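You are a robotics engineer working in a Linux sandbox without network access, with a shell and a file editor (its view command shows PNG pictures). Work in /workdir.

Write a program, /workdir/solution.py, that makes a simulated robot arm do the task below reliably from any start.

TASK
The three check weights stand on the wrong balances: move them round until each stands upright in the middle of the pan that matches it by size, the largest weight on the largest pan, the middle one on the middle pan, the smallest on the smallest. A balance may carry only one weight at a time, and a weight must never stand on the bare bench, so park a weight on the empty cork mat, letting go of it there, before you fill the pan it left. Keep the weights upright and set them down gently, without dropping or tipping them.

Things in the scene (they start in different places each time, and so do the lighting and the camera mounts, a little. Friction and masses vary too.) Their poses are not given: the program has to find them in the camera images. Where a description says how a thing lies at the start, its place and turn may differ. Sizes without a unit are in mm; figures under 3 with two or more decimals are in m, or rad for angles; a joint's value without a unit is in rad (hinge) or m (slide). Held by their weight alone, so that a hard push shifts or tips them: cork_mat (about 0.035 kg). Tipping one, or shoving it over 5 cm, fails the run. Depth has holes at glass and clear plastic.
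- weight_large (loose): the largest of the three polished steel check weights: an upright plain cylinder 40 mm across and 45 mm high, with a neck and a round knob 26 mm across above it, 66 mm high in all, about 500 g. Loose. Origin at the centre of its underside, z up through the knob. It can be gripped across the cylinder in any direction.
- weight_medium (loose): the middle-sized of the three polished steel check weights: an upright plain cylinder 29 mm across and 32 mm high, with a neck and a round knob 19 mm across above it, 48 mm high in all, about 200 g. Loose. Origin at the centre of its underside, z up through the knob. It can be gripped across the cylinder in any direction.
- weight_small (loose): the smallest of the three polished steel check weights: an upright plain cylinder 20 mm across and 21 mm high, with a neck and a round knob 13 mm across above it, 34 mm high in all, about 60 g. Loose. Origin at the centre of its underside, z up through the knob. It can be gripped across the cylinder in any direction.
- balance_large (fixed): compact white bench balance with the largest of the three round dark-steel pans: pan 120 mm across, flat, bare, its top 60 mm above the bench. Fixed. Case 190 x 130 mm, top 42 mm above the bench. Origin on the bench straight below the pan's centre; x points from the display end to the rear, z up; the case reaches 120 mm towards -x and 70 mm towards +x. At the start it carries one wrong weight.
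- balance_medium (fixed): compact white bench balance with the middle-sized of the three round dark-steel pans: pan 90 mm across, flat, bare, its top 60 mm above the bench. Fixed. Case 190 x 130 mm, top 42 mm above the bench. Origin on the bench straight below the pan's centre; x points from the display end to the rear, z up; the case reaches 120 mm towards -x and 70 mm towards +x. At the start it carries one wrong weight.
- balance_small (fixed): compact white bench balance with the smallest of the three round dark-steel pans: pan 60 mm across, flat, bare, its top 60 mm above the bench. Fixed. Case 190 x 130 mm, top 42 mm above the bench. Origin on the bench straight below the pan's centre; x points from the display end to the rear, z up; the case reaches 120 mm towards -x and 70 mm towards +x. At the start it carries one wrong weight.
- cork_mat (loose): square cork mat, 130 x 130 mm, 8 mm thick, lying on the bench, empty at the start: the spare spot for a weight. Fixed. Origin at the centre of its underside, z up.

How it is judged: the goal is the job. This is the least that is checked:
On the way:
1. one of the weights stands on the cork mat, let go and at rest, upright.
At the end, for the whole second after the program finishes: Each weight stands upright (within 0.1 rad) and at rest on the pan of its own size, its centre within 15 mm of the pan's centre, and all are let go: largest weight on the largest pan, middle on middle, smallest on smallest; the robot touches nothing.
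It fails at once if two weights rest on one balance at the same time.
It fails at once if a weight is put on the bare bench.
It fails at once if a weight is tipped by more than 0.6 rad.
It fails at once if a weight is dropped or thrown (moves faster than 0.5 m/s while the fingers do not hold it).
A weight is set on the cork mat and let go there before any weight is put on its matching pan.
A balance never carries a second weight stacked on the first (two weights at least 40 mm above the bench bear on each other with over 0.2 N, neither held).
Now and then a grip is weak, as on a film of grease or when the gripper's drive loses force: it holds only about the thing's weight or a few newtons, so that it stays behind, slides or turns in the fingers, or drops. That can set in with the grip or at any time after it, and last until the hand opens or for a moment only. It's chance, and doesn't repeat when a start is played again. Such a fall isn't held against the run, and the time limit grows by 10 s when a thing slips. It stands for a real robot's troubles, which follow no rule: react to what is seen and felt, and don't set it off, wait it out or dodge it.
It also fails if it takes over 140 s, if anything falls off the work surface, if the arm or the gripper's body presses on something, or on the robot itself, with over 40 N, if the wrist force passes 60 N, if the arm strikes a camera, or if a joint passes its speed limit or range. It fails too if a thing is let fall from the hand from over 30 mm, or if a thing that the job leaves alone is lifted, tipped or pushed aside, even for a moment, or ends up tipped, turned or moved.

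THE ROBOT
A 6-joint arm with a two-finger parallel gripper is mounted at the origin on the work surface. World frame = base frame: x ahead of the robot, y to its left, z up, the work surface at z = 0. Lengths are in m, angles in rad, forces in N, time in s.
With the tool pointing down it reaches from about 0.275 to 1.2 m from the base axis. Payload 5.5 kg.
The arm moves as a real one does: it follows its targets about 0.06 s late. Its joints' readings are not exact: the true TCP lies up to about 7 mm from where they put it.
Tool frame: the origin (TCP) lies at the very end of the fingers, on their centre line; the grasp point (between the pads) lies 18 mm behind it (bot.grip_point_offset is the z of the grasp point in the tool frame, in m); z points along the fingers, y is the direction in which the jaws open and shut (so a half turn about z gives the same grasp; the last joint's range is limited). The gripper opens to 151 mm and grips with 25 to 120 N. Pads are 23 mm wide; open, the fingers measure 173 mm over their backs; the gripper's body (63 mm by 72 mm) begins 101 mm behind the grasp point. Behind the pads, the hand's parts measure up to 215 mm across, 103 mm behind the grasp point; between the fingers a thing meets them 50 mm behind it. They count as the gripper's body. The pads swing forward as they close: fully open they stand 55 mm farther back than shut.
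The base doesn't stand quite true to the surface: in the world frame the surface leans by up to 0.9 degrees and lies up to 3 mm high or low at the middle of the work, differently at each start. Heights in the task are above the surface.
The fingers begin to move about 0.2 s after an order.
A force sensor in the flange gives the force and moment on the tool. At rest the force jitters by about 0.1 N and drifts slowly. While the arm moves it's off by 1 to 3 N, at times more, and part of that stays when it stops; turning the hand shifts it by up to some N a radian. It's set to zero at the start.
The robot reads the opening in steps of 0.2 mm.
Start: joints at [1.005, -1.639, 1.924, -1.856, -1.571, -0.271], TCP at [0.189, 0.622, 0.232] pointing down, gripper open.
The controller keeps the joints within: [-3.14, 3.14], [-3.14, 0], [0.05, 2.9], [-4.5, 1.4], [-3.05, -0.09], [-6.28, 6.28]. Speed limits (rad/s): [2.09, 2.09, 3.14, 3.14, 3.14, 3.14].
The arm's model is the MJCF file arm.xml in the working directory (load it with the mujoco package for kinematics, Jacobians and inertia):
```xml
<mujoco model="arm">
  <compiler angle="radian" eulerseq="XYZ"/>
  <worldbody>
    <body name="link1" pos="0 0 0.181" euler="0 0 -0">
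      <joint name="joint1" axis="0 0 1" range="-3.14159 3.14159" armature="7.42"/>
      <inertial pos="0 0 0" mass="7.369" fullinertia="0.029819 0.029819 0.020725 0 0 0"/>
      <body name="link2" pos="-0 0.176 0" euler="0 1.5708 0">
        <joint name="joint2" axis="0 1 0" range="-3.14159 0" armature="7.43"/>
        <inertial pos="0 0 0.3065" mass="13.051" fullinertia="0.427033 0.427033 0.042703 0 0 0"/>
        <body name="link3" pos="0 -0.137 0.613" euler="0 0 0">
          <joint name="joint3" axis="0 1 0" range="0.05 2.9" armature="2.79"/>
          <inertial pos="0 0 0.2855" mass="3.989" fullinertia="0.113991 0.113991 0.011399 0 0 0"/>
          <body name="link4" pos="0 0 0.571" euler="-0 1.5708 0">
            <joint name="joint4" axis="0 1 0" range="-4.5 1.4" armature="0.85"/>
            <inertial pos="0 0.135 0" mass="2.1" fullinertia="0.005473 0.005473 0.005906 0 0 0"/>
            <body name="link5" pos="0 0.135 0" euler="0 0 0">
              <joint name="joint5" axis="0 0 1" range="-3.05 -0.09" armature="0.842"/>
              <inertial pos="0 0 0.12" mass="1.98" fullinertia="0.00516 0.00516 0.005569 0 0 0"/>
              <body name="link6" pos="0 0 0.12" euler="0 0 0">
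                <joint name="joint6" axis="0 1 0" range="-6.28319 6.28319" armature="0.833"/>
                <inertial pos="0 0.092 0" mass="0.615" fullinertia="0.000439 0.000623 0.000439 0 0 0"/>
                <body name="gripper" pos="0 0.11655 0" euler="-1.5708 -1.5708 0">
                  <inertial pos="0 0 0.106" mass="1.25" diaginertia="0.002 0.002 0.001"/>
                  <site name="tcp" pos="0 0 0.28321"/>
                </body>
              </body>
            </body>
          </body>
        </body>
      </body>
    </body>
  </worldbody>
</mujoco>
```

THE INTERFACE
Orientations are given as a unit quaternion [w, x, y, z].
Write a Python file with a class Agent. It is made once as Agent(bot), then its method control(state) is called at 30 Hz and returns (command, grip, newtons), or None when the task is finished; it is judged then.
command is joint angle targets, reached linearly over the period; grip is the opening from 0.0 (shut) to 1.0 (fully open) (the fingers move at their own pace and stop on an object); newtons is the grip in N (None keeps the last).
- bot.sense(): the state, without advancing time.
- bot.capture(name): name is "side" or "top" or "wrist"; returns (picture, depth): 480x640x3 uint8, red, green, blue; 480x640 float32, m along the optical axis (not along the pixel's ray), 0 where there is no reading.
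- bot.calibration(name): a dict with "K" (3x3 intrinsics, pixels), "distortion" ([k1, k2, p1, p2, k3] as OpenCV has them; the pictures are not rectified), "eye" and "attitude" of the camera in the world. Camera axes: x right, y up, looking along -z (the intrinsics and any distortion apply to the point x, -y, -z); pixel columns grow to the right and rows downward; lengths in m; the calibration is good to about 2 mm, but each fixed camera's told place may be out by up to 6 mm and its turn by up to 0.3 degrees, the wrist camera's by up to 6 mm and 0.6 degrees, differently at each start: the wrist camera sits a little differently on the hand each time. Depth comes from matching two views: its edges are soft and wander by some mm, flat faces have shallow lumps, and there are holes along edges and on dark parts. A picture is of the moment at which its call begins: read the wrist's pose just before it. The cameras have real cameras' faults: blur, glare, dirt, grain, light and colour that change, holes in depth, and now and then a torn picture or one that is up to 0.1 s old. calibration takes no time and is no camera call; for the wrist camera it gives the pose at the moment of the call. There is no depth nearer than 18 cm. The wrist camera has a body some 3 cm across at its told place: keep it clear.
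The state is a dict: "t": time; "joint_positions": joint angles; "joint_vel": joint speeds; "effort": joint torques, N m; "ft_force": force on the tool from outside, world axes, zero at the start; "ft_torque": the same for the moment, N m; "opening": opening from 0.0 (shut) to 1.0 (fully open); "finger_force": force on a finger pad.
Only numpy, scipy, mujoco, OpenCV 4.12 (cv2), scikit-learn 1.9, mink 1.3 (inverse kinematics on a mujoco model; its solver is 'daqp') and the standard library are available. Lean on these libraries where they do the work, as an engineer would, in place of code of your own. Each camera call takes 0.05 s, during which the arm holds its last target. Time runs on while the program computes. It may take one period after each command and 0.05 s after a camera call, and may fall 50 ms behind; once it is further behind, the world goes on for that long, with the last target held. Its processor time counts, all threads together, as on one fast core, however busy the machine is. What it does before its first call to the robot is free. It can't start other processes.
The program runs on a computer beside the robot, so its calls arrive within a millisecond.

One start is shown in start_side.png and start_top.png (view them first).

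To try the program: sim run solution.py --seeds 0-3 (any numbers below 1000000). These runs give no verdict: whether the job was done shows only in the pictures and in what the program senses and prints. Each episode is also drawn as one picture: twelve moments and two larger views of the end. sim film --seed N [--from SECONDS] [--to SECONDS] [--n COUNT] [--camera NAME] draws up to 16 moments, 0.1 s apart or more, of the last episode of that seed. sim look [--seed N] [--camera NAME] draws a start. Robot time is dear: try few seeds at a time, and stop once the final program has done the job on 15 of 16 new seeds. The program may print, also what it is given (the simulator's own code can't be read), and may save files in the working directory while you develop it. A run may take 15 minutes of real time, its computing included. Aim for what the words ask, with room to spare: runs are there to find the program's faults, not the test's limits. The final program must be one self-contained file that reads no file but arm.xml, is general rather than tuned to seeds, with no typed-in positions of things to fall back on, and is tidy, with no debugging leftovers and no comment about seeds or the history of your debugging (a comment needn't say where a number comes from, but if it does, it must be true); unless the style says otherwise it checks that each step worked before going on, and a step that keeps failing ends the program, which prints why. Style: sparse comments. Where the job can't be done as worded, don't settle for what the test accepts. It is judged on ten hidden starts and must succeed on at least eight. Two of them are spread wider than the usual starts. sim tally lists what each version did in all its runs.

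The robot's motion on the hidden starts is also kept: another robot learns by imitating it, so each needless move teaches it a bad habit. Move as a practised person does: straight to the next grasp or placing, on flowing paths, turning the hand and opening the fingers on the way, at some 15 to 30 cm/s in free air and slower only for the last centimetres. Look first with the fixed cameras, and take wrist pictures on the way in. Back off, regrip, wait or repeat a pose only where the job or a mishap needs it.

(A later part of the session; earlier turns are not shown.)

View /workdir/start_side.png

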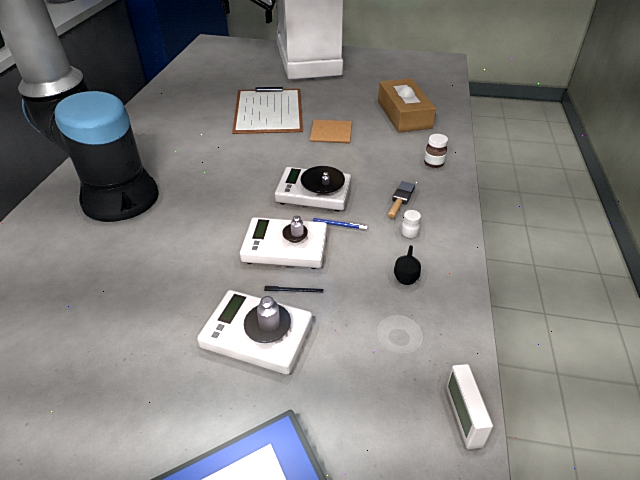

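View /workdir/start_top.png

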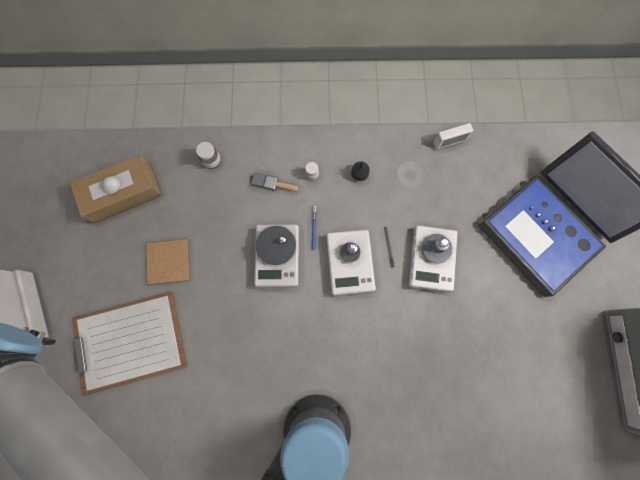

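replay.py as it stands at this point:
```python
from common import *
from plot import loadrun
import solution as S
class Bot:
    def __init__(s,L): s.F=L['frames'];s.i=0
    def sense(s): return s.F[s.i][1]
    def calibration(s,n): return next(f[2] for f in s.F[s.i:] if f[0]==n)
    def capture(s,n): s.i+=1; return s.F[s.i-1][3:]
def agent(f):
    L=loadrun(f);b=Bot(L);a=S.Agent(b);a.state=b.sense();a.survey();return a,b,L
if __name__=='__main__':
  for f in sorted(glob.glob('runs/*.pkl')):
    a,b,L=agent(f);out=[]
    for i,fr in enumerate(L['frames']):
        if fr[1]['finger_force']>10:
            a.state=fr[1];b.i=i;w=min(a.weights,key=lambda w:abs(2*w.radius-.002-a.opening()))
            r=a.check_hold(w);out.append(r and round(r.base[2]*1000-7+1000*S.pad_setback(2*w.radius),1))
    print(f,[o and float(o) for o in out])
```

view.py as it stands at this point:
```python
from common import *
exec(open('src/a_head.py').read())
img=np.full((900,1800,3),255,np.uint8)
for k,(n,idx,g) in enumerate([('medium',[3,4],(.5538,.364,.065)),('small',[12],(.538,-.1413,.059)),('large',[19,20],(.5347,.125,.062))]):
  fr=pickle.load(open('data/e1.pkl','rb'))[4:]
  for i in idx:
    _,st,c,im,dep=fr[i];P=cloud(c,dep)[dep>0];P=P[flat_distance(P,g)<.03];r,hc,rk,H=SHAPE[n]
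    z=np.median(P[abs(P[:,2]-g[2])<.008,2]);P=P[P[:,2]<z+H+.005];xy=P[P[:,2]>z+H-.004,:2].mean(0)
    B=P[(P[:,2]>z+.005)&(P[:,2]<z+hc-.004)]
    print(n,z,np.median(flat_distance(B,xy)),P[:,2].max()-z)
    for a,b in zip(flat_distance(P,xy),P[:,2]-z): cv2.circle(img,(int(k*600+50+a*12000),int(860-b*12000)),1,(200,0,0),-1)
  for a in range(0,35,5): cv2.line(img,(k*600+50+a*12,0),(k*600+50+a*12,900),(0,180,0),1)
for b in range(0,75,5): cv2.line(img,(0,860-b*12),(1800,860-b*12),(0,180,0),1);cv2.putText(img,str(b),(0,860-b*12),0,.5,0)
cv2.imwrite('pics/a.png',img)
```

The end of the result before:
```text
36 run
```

```bash
cd /workdir; cat > t5.py <<'E'
from replay import *
np.set_printoptions(suppress=True,precision=1,linewidth=200)
ims=[]
for k,f in enumerate(sorted(glob.glob('surv/*.pkl'))):
    L=pickle.load(open(f,'rb'));b=Bot(L);a=S.Agent(b);a.state=b.sense();a.survey();cam=a.top
    E=[S.mount_error(a.wrist,a.home,a.opening(),x[3]) for x in L['frames'][:3]]
    v=S.Overview(cam,[x[3:] for x in L['frames'][3:6]])
    pk=[np.nanmax(cv2.blur(np.where(S.flat_distance(v.points,p.centre)<p.radius,v.height-.06,0),(3,3)))*1000 for p in (a.pans[n] for n in S.SIZES)]
    print(k,len(L['frames']),a.mount*1000,'spread',np.ptp([e for e in E if e is not None],axis=0).max().round(4),sum(e is None for e in E),'z0 %.1f'%(a.terrain.offset[2]*1000),''.join(w.spot.name[0] for w in a.weights),np.array(pk))
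    im=np.ascontiguousarray(L['frames'][3][3][...,::-1]);im=cv2.resize(im,None,fx=1.3,fy=1.3)
    t=np.linspace(0,6.28,40);C=np.c_[np.cos(t),np.sin(t),0*t]
    def dr(P,c): cv2.polylines(im,[(cam.project(P-a.terrain.offset)*1.3+.15).round().astype(np.int32)],1,c)
    for s in a.spots: dr(s.centre+C*s.radius,(0,255,0))
    for w in a.weights: dr(w.base+C*w.radius+S.UP*(w.length-.005),(0,0,255))
    im=im[225:415,170:650].copy();cv2.putText(im,str(k),(3,15),0,.5,(0,255,255));ims.append(im)
cv2.imwrite('pics/a.png',np.vstack([np.hstack(ims[i:i+4]) for i in range(0,36,4)]))
E
python t5.py
```

View /workdir/pics/a.png

```text
0 6 [-3.4 -0.2 -3. ] spread 0.0 0 z0 0.9 msl [25.3 65.9 44.9]
1 6 [-2.1  0.7 -4.8] spread 0.0 0 z0 2.4 msl [25.5 64.6 45.4]
2 6 [ 2.4 -0.6  2.9] spread 0.0003 0 z0 -5.4 msl [24.6 63.2 42.9]
3 6 [-2.   3.  -2.8] spread 0.0 0 z0 4.6 msl [27.1 67.4 46.4]
4 6 [-2.3 -1.  -3.8] spread 0.0 0 z0 3.9 msl [26.  62.5 47.4]
5 6 [ 1.   0.5 -4.2] spread 0.0 0 z0 9.0 msl [25.2 65.4 45.2]
6 6 [ 1.6  5.3 -3.4] spread 0.0 0 z0 -3.6 msl [26.3 65.1 43.9]
7 6 [ 0.5  1.7 -0.7] spread 0.0 0 z0 12.3 msl [26.1 64.9 44. ]
8 6 [-3.7 -0.5  0.4] spread 0.0 0 z0 -2.2 msl [24.7 66.9 45.8]
9 6 [-2.6  0.1 -5.6] spread 0.0 0 z0 3.3 msl [26.1 64.7 42.8]
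10 6 [ 2.2  5.7 -3.2] spread 0.0 0 z0 0.9 msl [22.2 64.  44.1]
11 6 [-1.   1.3 -3.5] spread 0.0 0 z0 1.2 msl [22.4 65.4 43.2]
12 6 [ 1.2  3.4 -3.3] spread 0.0 0 z0 -3.3 msl [23.8 65.6 42.5]
13 6 [ 5.6  1.3 -2.2] spread 0.0 0 z0 -4.7 msl [24.6 63.4 42.5]
14 6 [-1.6  0.1  0.3] spread 0.0 0 z0 -1.7 msl [21.7 63.6 45.2]
15 6 [ 2.7 -0.4  3.7] spread 0.0 0 z0 4.2 msl [25.2 66.1 44.8]
16 6 [2.6 0.5 3. ] spread 0.0001 0 z0 5.4 msl [23.4 67.2 44.2]
17 6 [ 5.5 -2.9 -1.1] spread 0.0 0 z0 -0.2 msl [26.1 63.3 42.2]
18 6 [-5.4  1.8 -6. ] spread 0.0 0 z0 -6.2 msl [22.  66.9 45. ]
19 6 [ 0.8 -1.6 -0.6] spread 0.0001 0 z0 -5.4 msl [25.6 61.8 45.9]
20 6 [ 3.8  3.8 -3.7] spread 0.0002 0 z0 7.9 msl [27.2 66.6 41.4]
21 6 [ 1.4 -2.8 -1.2] spread 0.0 0 z0 5.6 msl [24.6 63.  41.2]
22 6 [-0.3 -0.5 -4.7] spread 0.0 0 z0 -5.8 msl [24.6 64.3 45.7]
23 6 [-1.5  0.7  0.9] spread 0.0 0 z0 3.4 msl [22.8 65.6 44.1]
24 6 [-3.2  0.4 -0.6] spread 0.0002 0 z0 -1.2 msl [23.5 65.6 46.5]
25 6 [ 0.7  2.  -3.2] spread 0.0002 0 z0 -3.2 msl [24.4 66.8 43.2]
26 6 [-0.7 -1.5 -2. ] spread 0.0 0 z0 -4.9 msl [22.8 63.2 42.9]
27 6 [-1.1 -2.1 -0.1] spread 0.0 0 z0 -5.1 msl [24.2 63.8 42.9]
28 6 [ 4.9  3.2 -2.5] spread 0.0 0 z0 -5.7 msl [24.6 65.2 41.2]
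29 6 [-2.1 -2.3 -1.1] spread 0.0 0 z0 -0.2 msl [25.  63.4 42.4]
30 6 [-2.6  5.4 -1.8] spread 0.0002 0 z0 -1.9 msl [27.  65.4 42.4]
31 6 [ 2.8 -1.9 -0.7] spread 0.0001 0 z0 -2.7 msl [25.4 67.5 44.3]
32 6 [ 0.8  2.  -4.3] spread 0.0 0 z0 7.3 msl [28.3 64.2 46.2]
33 6 [ 4.2 -0.  -3.3] spread 0.0 0 z0 -3.8 msl [25.3 62.5 43.9]
34 6 [ 3.3 -3.9  0.6] spread 0.0 0 z0 6.7 msl [22.6 64.2 42.3]
35 6 [-1.3 -1.6  2.5] spread 0.0 0 z0 -2.5 msl [26.  61.8 45.5]
```

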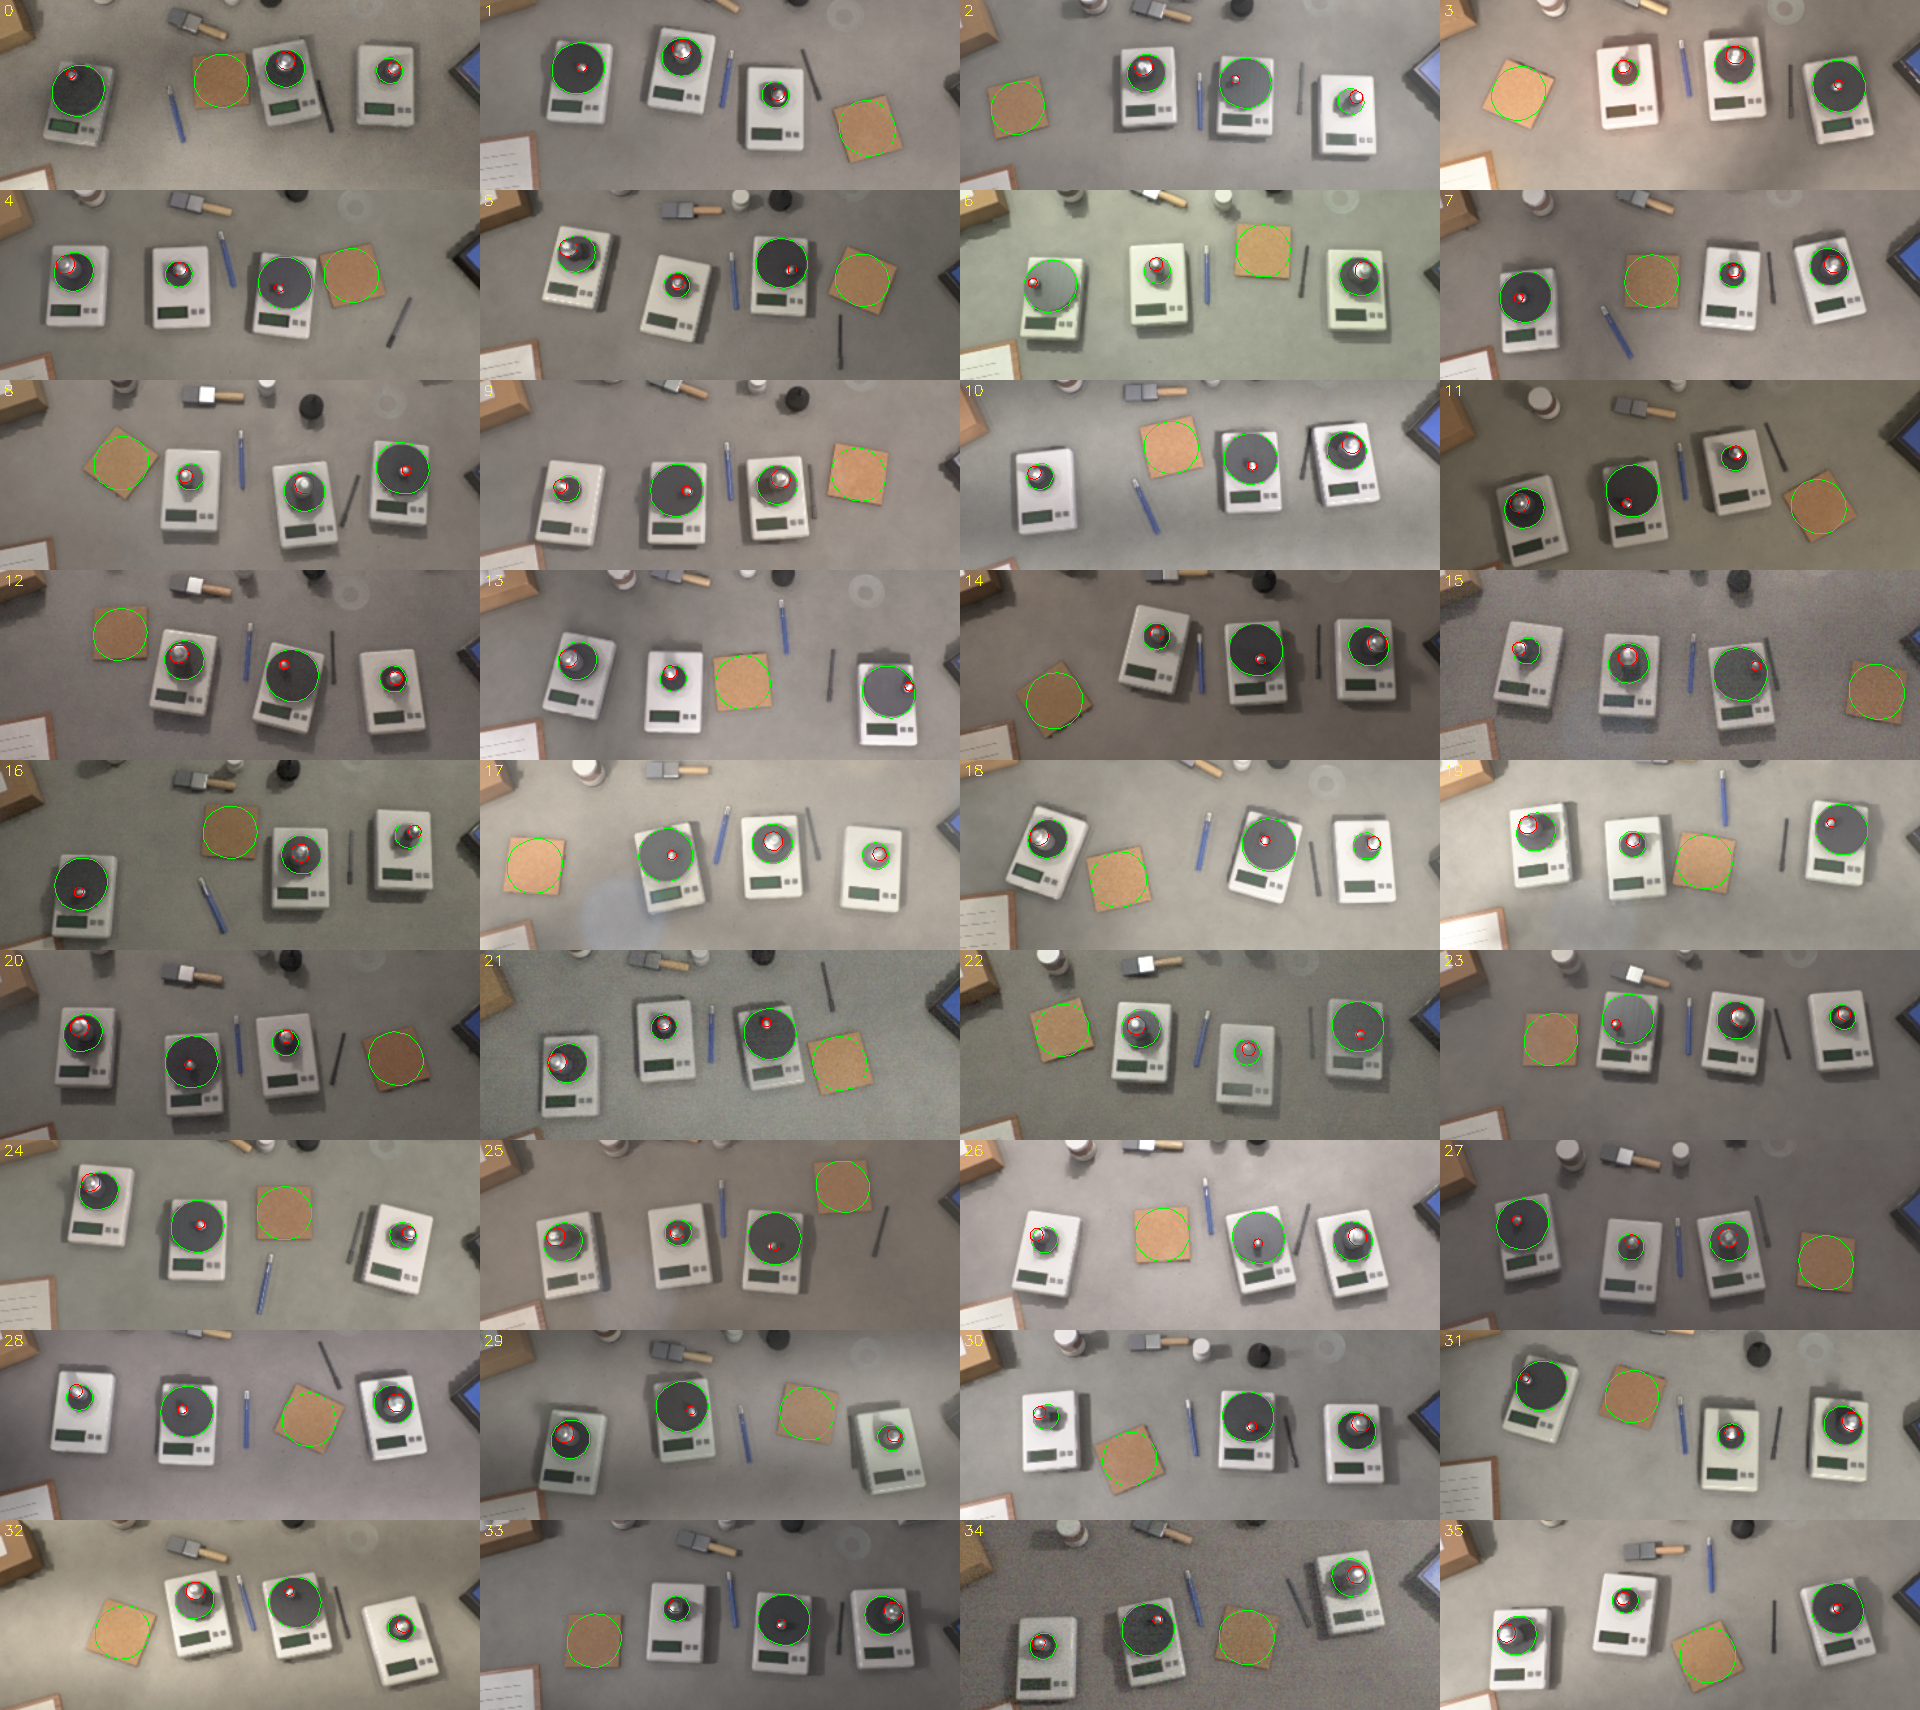

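```bash
cd /workdir; sim run dev.py --seeds 41-44 | grep -v drawn; python plot.py $(ls runs/*.pkl | head -1); sed -n '/^class Agent/,$p' solution.py; awk 'length>120' solution.py; wc -l solution.py
```

View /workdir/pics/a.png

```text
seed 41: ran (31.14 s, 0.39 s of it while the program computed)
  peaks (forces smoothed over 0.04 s; joint_speed as a share of its limit): {'wrist_N': 11.29, 'joint_speed': 0.26}
  printed:
      t=5.42 note medium small pan up [ 587.5 -133.2   65.1] off [ 4.5 -4.2  0. ]
      t=9.56 note medium cork mat up [426.  291.7   5.9] off [1.  0.7 0. ]
      t=12.04 note small large pan up [526.7 139.8  61. ] off [-7.3 20.3  0. ]
      t=13.79 hold (array([0.3, 0. , 9.7]), array([-0., -0., -1.])) [0.  0.  6.4] frame 14
      t=14.94 note small small pan up [ 582.7 -129.    65. ] off [-1.8 -0.5  0. ]
      t=17.62 note large medium pan up [ 596.2 -360.    68.8] off [ 4.2 -4.5  0. ]
      t=21.26 note large large pan up [534.5 119.6  61.1] off [-0.5 -0.9  0. ]
      t=24.19 note medium cork mat up [425.2 290.2   5.7] off [ 0.2 -0.8  0. ]
      t=28.76 note medium medium pan up [ 593.1 -355.9   68.9] off [-0.9 -0.4  0. ]
    Each weight stands in the middle of its own pan.
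    log runs/r1799219790.028.pkl
seed 42: ran (29.87 s, 0.42 s of it while the program computed)
  peaks (forces smoothed over 0.04 s; joint_speed as a share of its limit): {'wrist_N': 9.12, 'joint_speed': 0.23}
  printed:
      t=3.83 note medium small pan up [572.6 370.5  66.6] off [4.2 4.8 0. ]
      t=6.92 note medium cork mat up [579.3 104.1  12.4] off [-0.4 -0.3  0. ]
      t=9.64 note small large pan up [ 496.  -136.2   61.9] off [-13.7 -25.6   0. ]
      t=13.47 note small small pan up [568.5 365.5  67.2] off [ 0.1 -0.2  0. ]
      t=18.26 note large medium pan up [ 576.9 -362.9   61. ] off [1.2 3.8 0. ]
      t=20.96 note large large pan up [ 508.4 -110.5   62.5] off [-1.3  0.2  0. ]
      t=23.82 note medium cork mat up [579.6 103.9  12. ] off [-0.  -0.5  0. ]
      t=27.49 note medium medium pan up [ 575.3 -366.7   61.2] off [-0.8  0.4  0. ]
    Each weight stands in the middle of its own pan.
    log runs/r1799219789.895.pkl
seed 43: ran (30.67 s, 0.38 s of it while the program computed)
  peaks (forces smoothed over 0.04 s; joint_speed as a share of its limit): {'wrist_N': 10.59, 'joint_speed': 0.24}
  printed:
      t=3.62 note medium small pan up [531.2 357.1  63.3] off [-0.3  7.1  0. ]
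      t=6.42 note medium cork mat up [427.5 195.   10.3] off [ 0. -0.  0.]
      t=9.43 note small large pan up [ 565.2 -107.8   65.5] off [ 6.7 24.2  0. ]
      t=13.07 note small small pan up [531.7 350.4  62.7] off [ 0.2 -0.6  0. ]
      t=17.85 note large medium pan up [ 567.9 -378.1   67.6] off [4.4 0.9 0. ]
      t=20.52 note large large pan up [ 557.9 -131.6   65.4] off [-0.6  0.4  0. ]
      t=23.95 note medium cork mat up [427.5 194.6  10.2] off [-0.  -0.4  0. ]
      t=28.28 note medium medium pan up [ 563.6 -379.1   67.2] off [-0.4 -1.6  0. ]
    Each weight stands in the middle of its own pan.
    log runs/r1799219789.912.pkl
seed 44: ran (28.61 s, 0.53 s of it while the program computed)
  peaks (forces smoothed over 0.04 s; joint_speed as a share of its limit): {'wrist_N': 11.47, 'joint_speed': 0.23}
  printed:
      t=4.03 note large medium pan up [595.2 363.9  56.9] off [-0.8 -4.1  0. ]
      t=8.36 note large cork mat up [ 564.7 -283.7   12.4] off [0.7 0.3 0. ]
      t=11.01 note medium small pan up [ 507.6 -111.6   61.6] off [-6.9  1.4  0. ]
      t=14.68 note medium medium pan up [596.6 368.7  56.8] off [-0.4 -1.3  0. ]
      t=17.26 note small large pan up [563.1 142.5  58.8] off [-4.4 22.5  0. ]
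      t=20.16 note small small pan up [ 515.8 -113.3   61.5] off [ 0.3 -0.3  0. ]
      t=22.69 note large cork mat up [ 563.  -284.    12.6] off [-1.  0.  0.]
      t=26.09 note large large pan up [568.6 120.7  59.2] off [0.1 0.7 0. ]
    Each weight stands in the middle of its own pan.
    log runs/r1799219789.931.pkl
4 run
class Agent:
    def __init__(self, bot):
        self.bot, self.arm = bot, Arm()
        self.script = self.run()
        self.gap, self.open_gap, self.newtons = MAX_GAP, MAX_GAP, None
        self.forces = deque(maxlen=10)
        self.shift = np.zeros(3)
        self.hold = None
        self.parked = False
        self.blocked = []

    def control(self, state):
        self.state = state
        self.forces.append(state["ft_force"])
        try:
            return next(self.script, None)
        except Failure as reason:
            print(f"Stopped: {reason}")
            return None

    # ---- the job

    def run(self):
        self.survey()
        tries, weight = Counter(), self.weights[0]
        while move := self.next_move(weight):
            weight, spot = move
            tries[weight] += 1
            if tries[weight] > MAX_TRIES:
                raise Failure(f"moving the {weight.name} weight keeps failing")
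            try:
                if (yield from self.reach(weight)) and (yield from self.grip(weight)):
                    yield from self.carry(weight, spot)
            except Lost as reason:
                print(f"Looking for the {weight.name} weight: {reason}.")
                yield from self.search(weight)
        yield from self.withdraw(weight)
        print("Each weight stands in the middle of its own pan.")

    def next_move(self, last):
        """The next (weight, spot), or None when all are home; last is the weight just handled."""
        taken = [w.spot for w in self.weights if w is not last]
        if last.spot in (None, *taken) or not last.upright:
            home = [self.pans[last.name]] if self.parked else []
            return last, next(s for s in (*home, self.mat, *self.pans.values()) if s not in taken)
        astray = [w for w in self.weights
                  if w.spot is not self.pans[w.name] or flat_distance(w.base, w.spot.centre) > CENTRED]
        for weight in astray:
            pan = self.pans[weight.name]
            if self.parked and (weight.spot is pan or pan not in (last.spot, *taken)):
                return weight, pan
        return (min(astray, key=self.round_trip), self.mat) if astray else None

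    def round_trip(self, first):
        """Length of the whole job when this weight is the one to be parked."""
        stops, freed = [self.position, first.base, self.mat.centre], first.spot
        for _ in SIZES:
            weight = next((w for w in self.weights if self.pans[w.name] is freed), first)
            if weight is first:
                break
            stops += [weight.base, freed.centre]
            freed = weight.spot
        stops += [self.mat.centre, self.pans[first.name].centre]
        return flat_distance(stops[1:], stops[:-1]).sum()

    def reach(self, weight):
        """Bring the open fingers round the weight, aiming from wrist pictures; False if they are blocked."""
        grasps = upright_grasps(weight) if weight.upright else lying_grasps(weight)
        grasps = [g for g in grasps if all(angle_apart(g[1], tried) > 0.2 for tried in self.blocked)]
        if not grasps:
            raise Failure(f"the fingers cannot get round the {weight.name} weight")
        goal, attitude, gap = self.clearest(grasps, weight)
        grasp = goal - weight.base
        cramped = weight.spot is None and self.obstacles(goal, 0.07, weight) > goal[2] + 0.005
        speed = 1.5 * CREEP_SPEED if cramped else Path.SPEED
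        level_with_top = weight.top - goal[2]
        next_look = level_with_top + 0.075
        sightings = [replace(weight)] if weight.spot is None or weight.spot.measured else []

        def confirmed():
            return any(np.linalg.norm(s.middle - sightings[-1].middle) < 0.004 for s in sightings[:-1])

        def look():
            seen = self.sight(weight)
            if seen and angle_between(seen.axis, weight.axis) < 0.3:
                sightings.append(seen)
                self.shift = seen.base + grasp - goal

        def watch(left):
            nonlocal next_look
            if self.gap < gap or self.position[2] > self.obstacles(self.position, 0.02, weight):
                self.gap = gap
            if confirmed():
                if left < 0.004:
                    self.gap, self.newtons = 0.0, GRIP_FORCE[weight.name]
                return left > 0.002 and self.knocked()
            if left < next_look and self.in_view(weight):
                next_look = left - 0.016
                look()
            return left < level_with_top + 0.012 and not confirmed()

        arrived = yield from self.follow(self.route(goal, attitude, gap / 2 + 0.02, descent_speed=speed), watch)
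        if not arrived and not confirmed():
            yield from self.wait(0.1)
            for _ in range(4):
                if not confirmed():
                    look()
            if not confirmed():
                raise Lost("it is not seen where it was")
            path = self.route(sightings[-1].base + grasp, attitude, gap / 2 + 0.02, descent_speed=speed)
            arrived = yield from self.follow(path, watch)
        self.note(weight, sightings[-1])
        if not arrived:
            self.blocked.append(attitude)
            print(f"The hand met something on the way to the {weight.name} weight.")
            yield from self.withdraw(weight)
            return False
        self.open_gap, self.blocked = gap, []
        return True

    def grip(self, weight):
        """Shut the fingers; True if they hold the cylinder firmly."""
        self.gap, self.newtons = 0.0, GRIP_FORCE[weight.name]
        firm = 0
        for _ in range(30):
            yield self.command()
            firm = firm + 1 if self.firm() else 0
            if firm == 2:
                break
        if not self.holds_cylinder(weight):
            raise Lost("the fingers did not close on its cylinder")
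        if firm < 2:
            print(f"The grip on the {weight.name} weight is weak; gripping again.")
            yield from self.release(weight)
            return False
        self.hold = weight.seen_from(self.position, self.attitude)
        self.hold.base[1] = 0.0
        return True

    def carry(self, weight, spot):
        """Take the held weight to the spot and let go; put it back if the grip fails on lifting."""
        lift_off, target = self.position, spot.centre
        for _ in range(MAX_TRIES):
            if (yield from self.set_down(weight, target)):
                break
            yield from self.settle()
            near_source = flat_distance(self.position, lift_off) < 0.03
            if self.opening() < 0.004:
                self.hold = None
                if not near_source:
                    weight.base, weight.axis = np.r_[self.position[:2], self.terrain.top(self.position)], UP
                raise Lost("it slipped out of the fingers")
            print(f"The hold on the {weight.name} weight has changed.")
            felt = self.felt_hold()
            self.hold = self.check_hold(felt) or self.check_hold(felt) or felt
            if near_source and weight.spot and weight.upright:
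                target = weight.base
        else:
            raise Failure(f"the {weight.name} weight keeps slipping")
        weight.base, weight.axis = target.copy(), UP
        yield from self.release(weight)
        seen = self.sight(weight) or self.sight(weight) or self.sight(weight)
        if not (seen and seen.upright):
            raise Lost("it is not standing where it was set down")
        self.note(weight, seen)

    def set_down(self, weight, target):
        """Carry to the target and lower until it bears the weight; False if the move needs a new plan."""
        hold, width, start = self.hold, self.opening(), self.position
        goal, attitude, self.open_gap = self.clearest(self.placings(target), weight)
        spot = self.spot_at(target)
        margin = 0.0025 if spot and spot.measured else 0.005
        hang = max(goal[2] - target[2], hold.base[2], 0)
        path = self.route(goal + margin * UP, attitude, 0.04, weight, hang, end_speed=CREEP_SPEED)
        travelling = flat_distance(start, goal) > 0.04
        looks = [path.left[0] - 0.010, 0.04] if travelling else []
        landed, weak = False, not self.firm()

        def off_the_pads():
            return abs(self.opening() - width) > 0.004

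        def watch(left):
            nonlocal landed, weak
            weakening, weak = not (weak or self.firm()), not self.firm()
            lifting = travelling and flat_distance(self.position, start) < 0.01 and weight.spot is not None
            if off_the_pads() or weakening and (lifting or not looks):
                return True
            if weakening and looks[0] < left - 0.06:
                looks.insert(0, left - 0.03)
            if looks and left < looks[0]:
                del looks[0]
                seen = self.check_hold(hold) or hold
                slid = attitude @ (hold.middle - seen.middle)
                if angle_between(seen.axis, hold.axis) > 0.17 or lifting and np.linalg.norm(slid) > 0.004:
                    return True
                if np.linalg.norm(slid) > 0.002:
                    self.shift = slid
            landed = left < 0.003 and self.touching()
            return landed or left < 0.04 and self.touching(2 * CONTACT_FORCE)

        if not (yield from self.follow(path, watch)):
            return landed
        while not self.touching():
            if off_the_pads():
                return False
            if self.position[2] < target[2] - 0.008:
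                raise Failure(f"nothing is felt under the {weight.name} weight")
            self.position = self.position - CREEP_SPEED * DT * UP
            yield self.command()
        self.position = self.tool()[0]
        return True

    def placings(self, target):
        """(TCP, attitude, cost) of the ways to stand the held weight on the target."""
        axis = self.attitude @ self.hold.axis
        swing = np.cross(axis, UP)
        righted = turned(unit(swing + 1e-12), angle_between(axis, UP)) @ self.attitude
        if angle_between(righted[:, 2], -UP) > 1.4:
            raise Failure(f"the {self.hold.name} weight has turned too far in the fingers to be stood up")
        options = []
        for turn in np.radians(range(-180, 180, 15)):
            attitude = turned(UP, azimuth(target) - azimuth(self.position) + turn) @ righted
            options.append((target - attitude @ self.hold.base, attitude, abs(turn)))
        return options

    def release(self, weight):
        self.gap, self.hold = self.open_gap, None
        for _ in range(60):
            yield self.command()
            if self.opening() > 2 * weight.radius + 0.010:
                return
        raise Failure("the fingers do not open")

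    def search(self, weight):
        """Find a lost weight: under the hand, else nearby, else from the top camera with the arm aside."""
        ruled_out = [w for w in self.weights if w is not weight]
        self.gap, lost_at = 2 * weight.radius + SPARE_GAP, self.position
        yield from self.wait(0.5)
        if angle_between(self.attitude[:, 2], -UP) > 0.2:
            yield from self.hover(weight.middle, weight.top + 0.05)
        if (yield from self.inspect(weight, weight.middle, weight.bottom)):
            return
        for aside in (False, True, True, True):
            if aside:
                yield from self.follow(self.route(*self.home, 0.06))
                depth = merge_depths([self.bot.capture("top")[1] for _ in range(3)])
                cloud = self.top.cloud(depth) + self.terrain.offset
                middle = self.terrain.find_stray(cloud, ruled_out, lost_at, within=0.6, blur=0.005)
            else:
                yield from self.hover(self.position, 0.2)
                middle = self.terrain.find_stray(self.snapshot()[0], ruled_out, lost_at, within=0.25, blur=0.01)
            if middle is not None:
                floor = self.terrain.top(middle)
                yield from self.hover(middle, floor + weight.length + 0.03)
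                if (yield from self.inspect(weight, middle, floor)):
                    return
                if aside:
                    ruled_out.append(replace(weight, base=middle, axis=UP))
        raise Failure(f"the {weight.name} weight cannot be found")

    def hover(self, point, z):
        z = max(z, self.obstacles(point, 0.07) + 0.02)
        yield from self.follow(self.route(np.r_[point[:2], z], pointing_down(azimuth(point)), 0.06))
        yield from self.wait(0.1)

    def inspect(self, weight, middle, floor):
        """True once two pictures show the weight at rest near middle, standing or lying."""
        axes = [UP, *(turned(UP, turn)[:, 0] for turn in np.radians(range(0, 360, 30)))]
        before, misses = None, 0
        for _ in range(25):
            seen = self.measure(weight, middle, floor, weight.length / 2 + 0.025, axes)
            if seen and before and np.linalg.norm(seen.base - before.base) < 0.002:
                self.note(weight, seen)
                return True
            if seen:
                before, middle = seen, seen.middle
            elif (misses := misses + 1) == 2:
                break
            yield from self.wait(0.15)
        return False

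    # ---- seeing

    def survey(self):
        self.top, self.wrist = (Camera(self.bot.calibration(name)) for name in ("top", "wrist"))
        self.arm.planned.update(self.state["joint_positions"])
        self.position, self.attitude = self.home = self.tool()
        frames = [self.bot.capture("wrist") for _ in range(3)]
        errors = [mount_error(self.wrist, self.home, self.opening(), picture) for picture, _ in frames]
        errors = [error for error in errors if error is not None]
        self.mount = np.median(errors, axis=0) if errors else np.zeros(3)
        for tries_left in (2, 1, 0):
            try:
                view = Overview(self.top, [self.bot.capture("top") for _ in range(3)])
                self.pans, self.mat = view.find_pans(), view.find_mat()
                self.weights = view.find_weights(self.pans)
                break
            except Failure:
                if not tries_left:
                    raise
        self.spots = [*self.pans.values(), self.mat]
        self.terrain = Terrain(view, self.pans.values())
        depth = merge_depths([depth for _, depth in frames])
        points = self.wrist.cloud(depth)[depth > 0][::16] - self.attitude @ self.mount
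        height = points[..., 2] - self.terrain.top(points)
        if (np.abs(height) < 0.025).any():
            self.realign(np.median(height[np.abs(height) < 0.025]) * UP)

    def snapshot(self):
        """Wrist point cloud and the tool pose it was taken from."""
        position, attitude = self.arm.pose(self.bot.sense()["joint_positions"])
        self.wrist.locate(self.bot.calibration("wrist"), -attitude @ self.mount)
        self.cloud = self.wrist.cloud(self.bot.capture("wrist")[1])
        return self.cloud, position, attitude

    def in_view(self, weight):
        """Whether the wrist camera sees the weight between the fingers or past them."""
        position, attitude = self.tool()
        x, y, z = (weight.middle - position) @ attitude
        return abs(y) < 0.012 or x + 0.35 * z > PAD_WIDTH / 2 + weight.radius

    def sight(self, weight):
        reach = weight.radius + 0.028 if weight.upright else weight.length / 2 + 0.02
        return self.measure(weight, weight.middle, weight.bottom, reach, [weight.axis])

    def measure(self, weight, middle, floor, reach, axes):
        """The weight as it rests within reach of middle, from one wrist picture; None if it is not seen."""
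        cloud, position, attitude = self.snapshot()
        points = cloud[flat_distance(cloud, middle) < reach]
        local, gap = (points - position) @ attitude, self.opening()
        foreign = (local[:, 2] < 0.004 - pad_setback(gap)) & (np.abs(local[:, 1]) > gap / 2 - 0.004)
        foreign |= self.terrain.top(points, 0.005) > floor + 0.014
        foreign |= points[:, 2] > floor + weight.length + 0.02
        for other in self.weights:
            if other is not weight:
                foreign |= flat_distance(points, other.middle) < other.radius + 0.005
        for level in floor_levels(points[~foreign], floor):
            above = points[:, 2] > level + 0.004
            seen = fit_weight(points[above & ~foreign], weight.name, self.wrist.eye, axes)
            if seen is None or abs(seen.bottom - level) > 0.008:
                continue
            if seen.upright:
                return Weight(weight.name, np.r_[seen.middle[:2], level], UP)
            if abs(seen.axis[2]) < 0.3:
                lying = Weight(weight.name, np.r_[seen.base[:2], level + seen.radius], unit(seen.axis * [1, 1, 0]))
                return right_way_round(lying, points[above]) if len(axes) > 1 else lying
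        return None

    def note(self, weight, seen):
        """Record a sighting, and measure the spot under it from the same picture."""
        weight.base, weight.axis = seen.base, seen.axis
        spot = weight.spot = self.spot_at(np.r_[seen.middle[:2], seen.bottom])
        if spot is None:
            return
        centre = np.r_[spot.centre[:2], seen.bottom]
        if spot is self.mat:
            self.parked |= seen.upright
        else:
            centre = pan_centre(self.wrist, self.cloud, centre, spot.radius)
        correction, first_time = centre - spot.centre, not spot.measured
        spot.centre, spot.measured = centre, True
        if first_time and spot is not self.mat:
            self.realign(correction)

    def realign(self, correction):
        """Shift all that only the top camera has seen."""
        self.terrain.offset = self.terrain.offset + correction
        for other in self.spots:
            if not other.measured:
                other.centre = other.centre + correction
        for other in self.weights:
            if other.spot and not other.spot.measured:
                other.base = other.base + correction

    def spot_at(self, point):
        return next((s for s in self.spots if flat_distance(point, s.centre) < s.radius + 0.008
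                     and abs(point[2] - s.centre[2]) < 0.012), None)

    def check_hold(self, expected):
        """The weight between the fingers, in the tool frame; None if it is not seen there."""
        cloud, position, attitude = self.snapshot()
        points = cloud[flat_distance(cloud, position) < 0.07]
        local = (points[points[:, 2] > self.terrain.top(points, 0.01) + 0.012] - position) @ attitude
        (x, y, z), lowest = local.T, max(expected.base[2], 0.026)
        width = np.where(z > 0.004, expected.radius, self.opening() / 2 - 0.002)
        local = local[(np.abs(x) < 0.045) & (np.abs(y) < width) & (z > -0.07) & (z < lowest)]
        axes = [turned((0, 1, 0), turn) @ expected.axis for turn in (-0.6, 0.0, 0.6)]
        seen = fit_weight(local, expected.name, (self.wrist.eye - position) @ attitude, axes, expected)
        if seen:
            middle = seen.middle * [1, 0, 1]
            seen.axis = -UP if angle_between(seen.axis, -UP) < 0.08 else unit(seen.axis * [1, 0, 1])
            seen.base = middle - seen.axis * seen.length / 2
        return seen

    # ---- feeling

    def tool(self):
        return self.arm.pose(self.state["joint_positions"])

    def opening(self):
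        return self.state["opening"] * MAX_GAP

    def firm(self):
        return self.state["finger_force"] > 0.85 * self.newtons

    def holds_cylinder(self, weight):
        return -0.0055 < self.opening() - 2 * weight.radius < 0.002

    def felt_hold(self):
        """The hold judged from the opening alone: as before, or hanging by the knob."""
        if self.holds_cylinder(self.hold):
            return self.hold
        return Weight(self.hold.name, (self.hold.length - 0.005) * UP, -UP)

    def force_step(self):
        """The force against its level a moment ago, which leaves out the sensor's drift."""
        return self.forces[-1] - np.median(list(self.forces)[:5], axis=0)

    def touching(self, force=CONTACT_FORCE):
        return self.force_step()[2] > force

    def knocked(self):
        return np.linalg.norm(self.force_step()) > KNOCK_FORCE

    # ---- moving

    def obstacles(self, points, reach, ignored=None):
        """z of the highest thing, weights included, within reach of each point."""
        top = self.terrain.top(points, reach)
        for weight in self.weights:
            if weight is not ignored:
                near = flat_distance(points, weight.middle) < reach + weight.radius
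                top = np.where(near, np.maximum(top, weight.top), top)
        return top

    def clearest(self, options, weight):
        """The (TCP, attitude, opening) that keeps the hand clear of its surroundings at the least cost."""
        best = np.inf, None
        for spare, penalty in ((SPARE_GAP, 0.0), (SPARE_GAP / 2, 0.4)):
            gap = 2 * weight.radius + spare
            outline = hand_outline(gap)
            margin = 0.005 - 0.12 * outline[:, 2]
            for tcp, attitude, cost in options:
                points = tcp + outline @ attitude.T
                top = self.obstacles(points, 0.005, weight)
                overlap = np.where(top > tcp[2] + 0.004, np.clip(top + margin - points[:, 2], 0, 0.01), 0)
                cramped = max(0.4 - flat_distance(tcp - 0.4 * attitude[:, 2], (0, 0)), 0)
                cost += penalty + 300 * overlap.sum() + 40 * cramped
                if cost < best[0]:
                    best = cost, (tcp, attitude, gap)
        return best[1]

    def withdraw(self, weight):
        """Rise until the fingers are well above the weight."""
        above = np.r_[self.position[:2], max(self.position[2], weight.top + 0.04)]
        yield from self.follow(self.route(above, self.attitude, 0.0))

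    def route(self, goal, attitude, reach, carried=None, hang=0.0, **speeds):
        """The shortest arch to the goal that clears what lies within reach of the way."""
        here = self.position
        if flat_distance(here, goal) < 0.01 and angle_apart(attitude, self.attitude) < 0.3:
            over = np.r_[goal[:2], (here[2] + goal[2]) / 2]
            return Path([here], line(here, over), line(over, goal), self.attitude, attitude, **speeds)
        spare = 0.016 if carried is None else 0.008 if self.hold.axis[2] < -0.9 else 0.03
        sizes = np.arange(np.clip(0.28 * flat_distance(here, goal), 0.02, 0.09), 0.3, 0.015)

        def gateway(point, other):
            """Where the arch meets this end, and the directions it may take there."""
            floor = self.obstacles(point, reach, carried) + hang + spare
            if point[2] > floor + 0.002:
                return point, [(other - point) * [0.35, 0.35, 0], *(sizes[:, None] * UP)]
            return np.r_[point[:2], max(floor, point[2] + 0.008)], sizes[:, None] * UP

        (start, outs), (end, ins) = gateway(here, goal), gateway(goal, here)
        handles = list(product(outs, ins))
        arches = np.array([bezier(start, start + a, end + b, end, 60) for a, b in handles])
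        away = np.minimum(flat_distance(arches, start), flat_distance(arches, end))
        needed = self.obstacles(arches, reach, carried) + hang + np.minimum(0.03, 0.3 * away)
        short = np.maximum(needed - arches[..., 2], 0).max(1)
        a, b = handles[np.argmin(np.linalg.norm(np.diff(arches, axis=1), axis=2).sum(1) + 100 * short)]
        crossing = bezier(start, start + a, end + b, end, 400)
        return Path(line(here, start), crossing, line(end, goal), self.attitude, attitude, **speeds)

    def follow(self, path, watch=None):
        """Run along the path, easing in self.shift; brake and return False if watch asks for it."""
        self.shift, easing, eased = np.zeros(3), np.zeros(3), np.zeros(3)
        tick, rate, braking = 0.0, 1.0, False
        while tick < path.last or np.linalg.norm(self.shift - eased) > 0.0003:
            braking = braking or bool(watch and watch(path.left[int(tick)]))
            if braking:
                rate -= 0.2
                if self.touching() or self.knocked():
                    self.position = self.tool()[0]
                    return False
                if rate < 0.1:
                    return False
            tick = min(tick + rate, path.last)
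            easing += 0.35 * (self.shift - easing)
            eased += 0.35 * (easing - eased)
            self.position, self.attitude = path.at(tick)
            self.position += eased
            yield self.command()
        return not braking

    def wait(self, seconds):
        for _ in range(round(seconds / DT)):
            yield self.command()

    def settle(self):
        """Hold still until the fingers have stopped."""
        for _ in range(15):
            before = self.opening()
            yield from self.wait(0.1)
            if abs(self.opening() - before) < 0.0005:
                return

    def command(self):
        return self.arm.solve(self.position, self.attitude), self.gap / MAX_GAP, self.newtons
1080 solution.py
```

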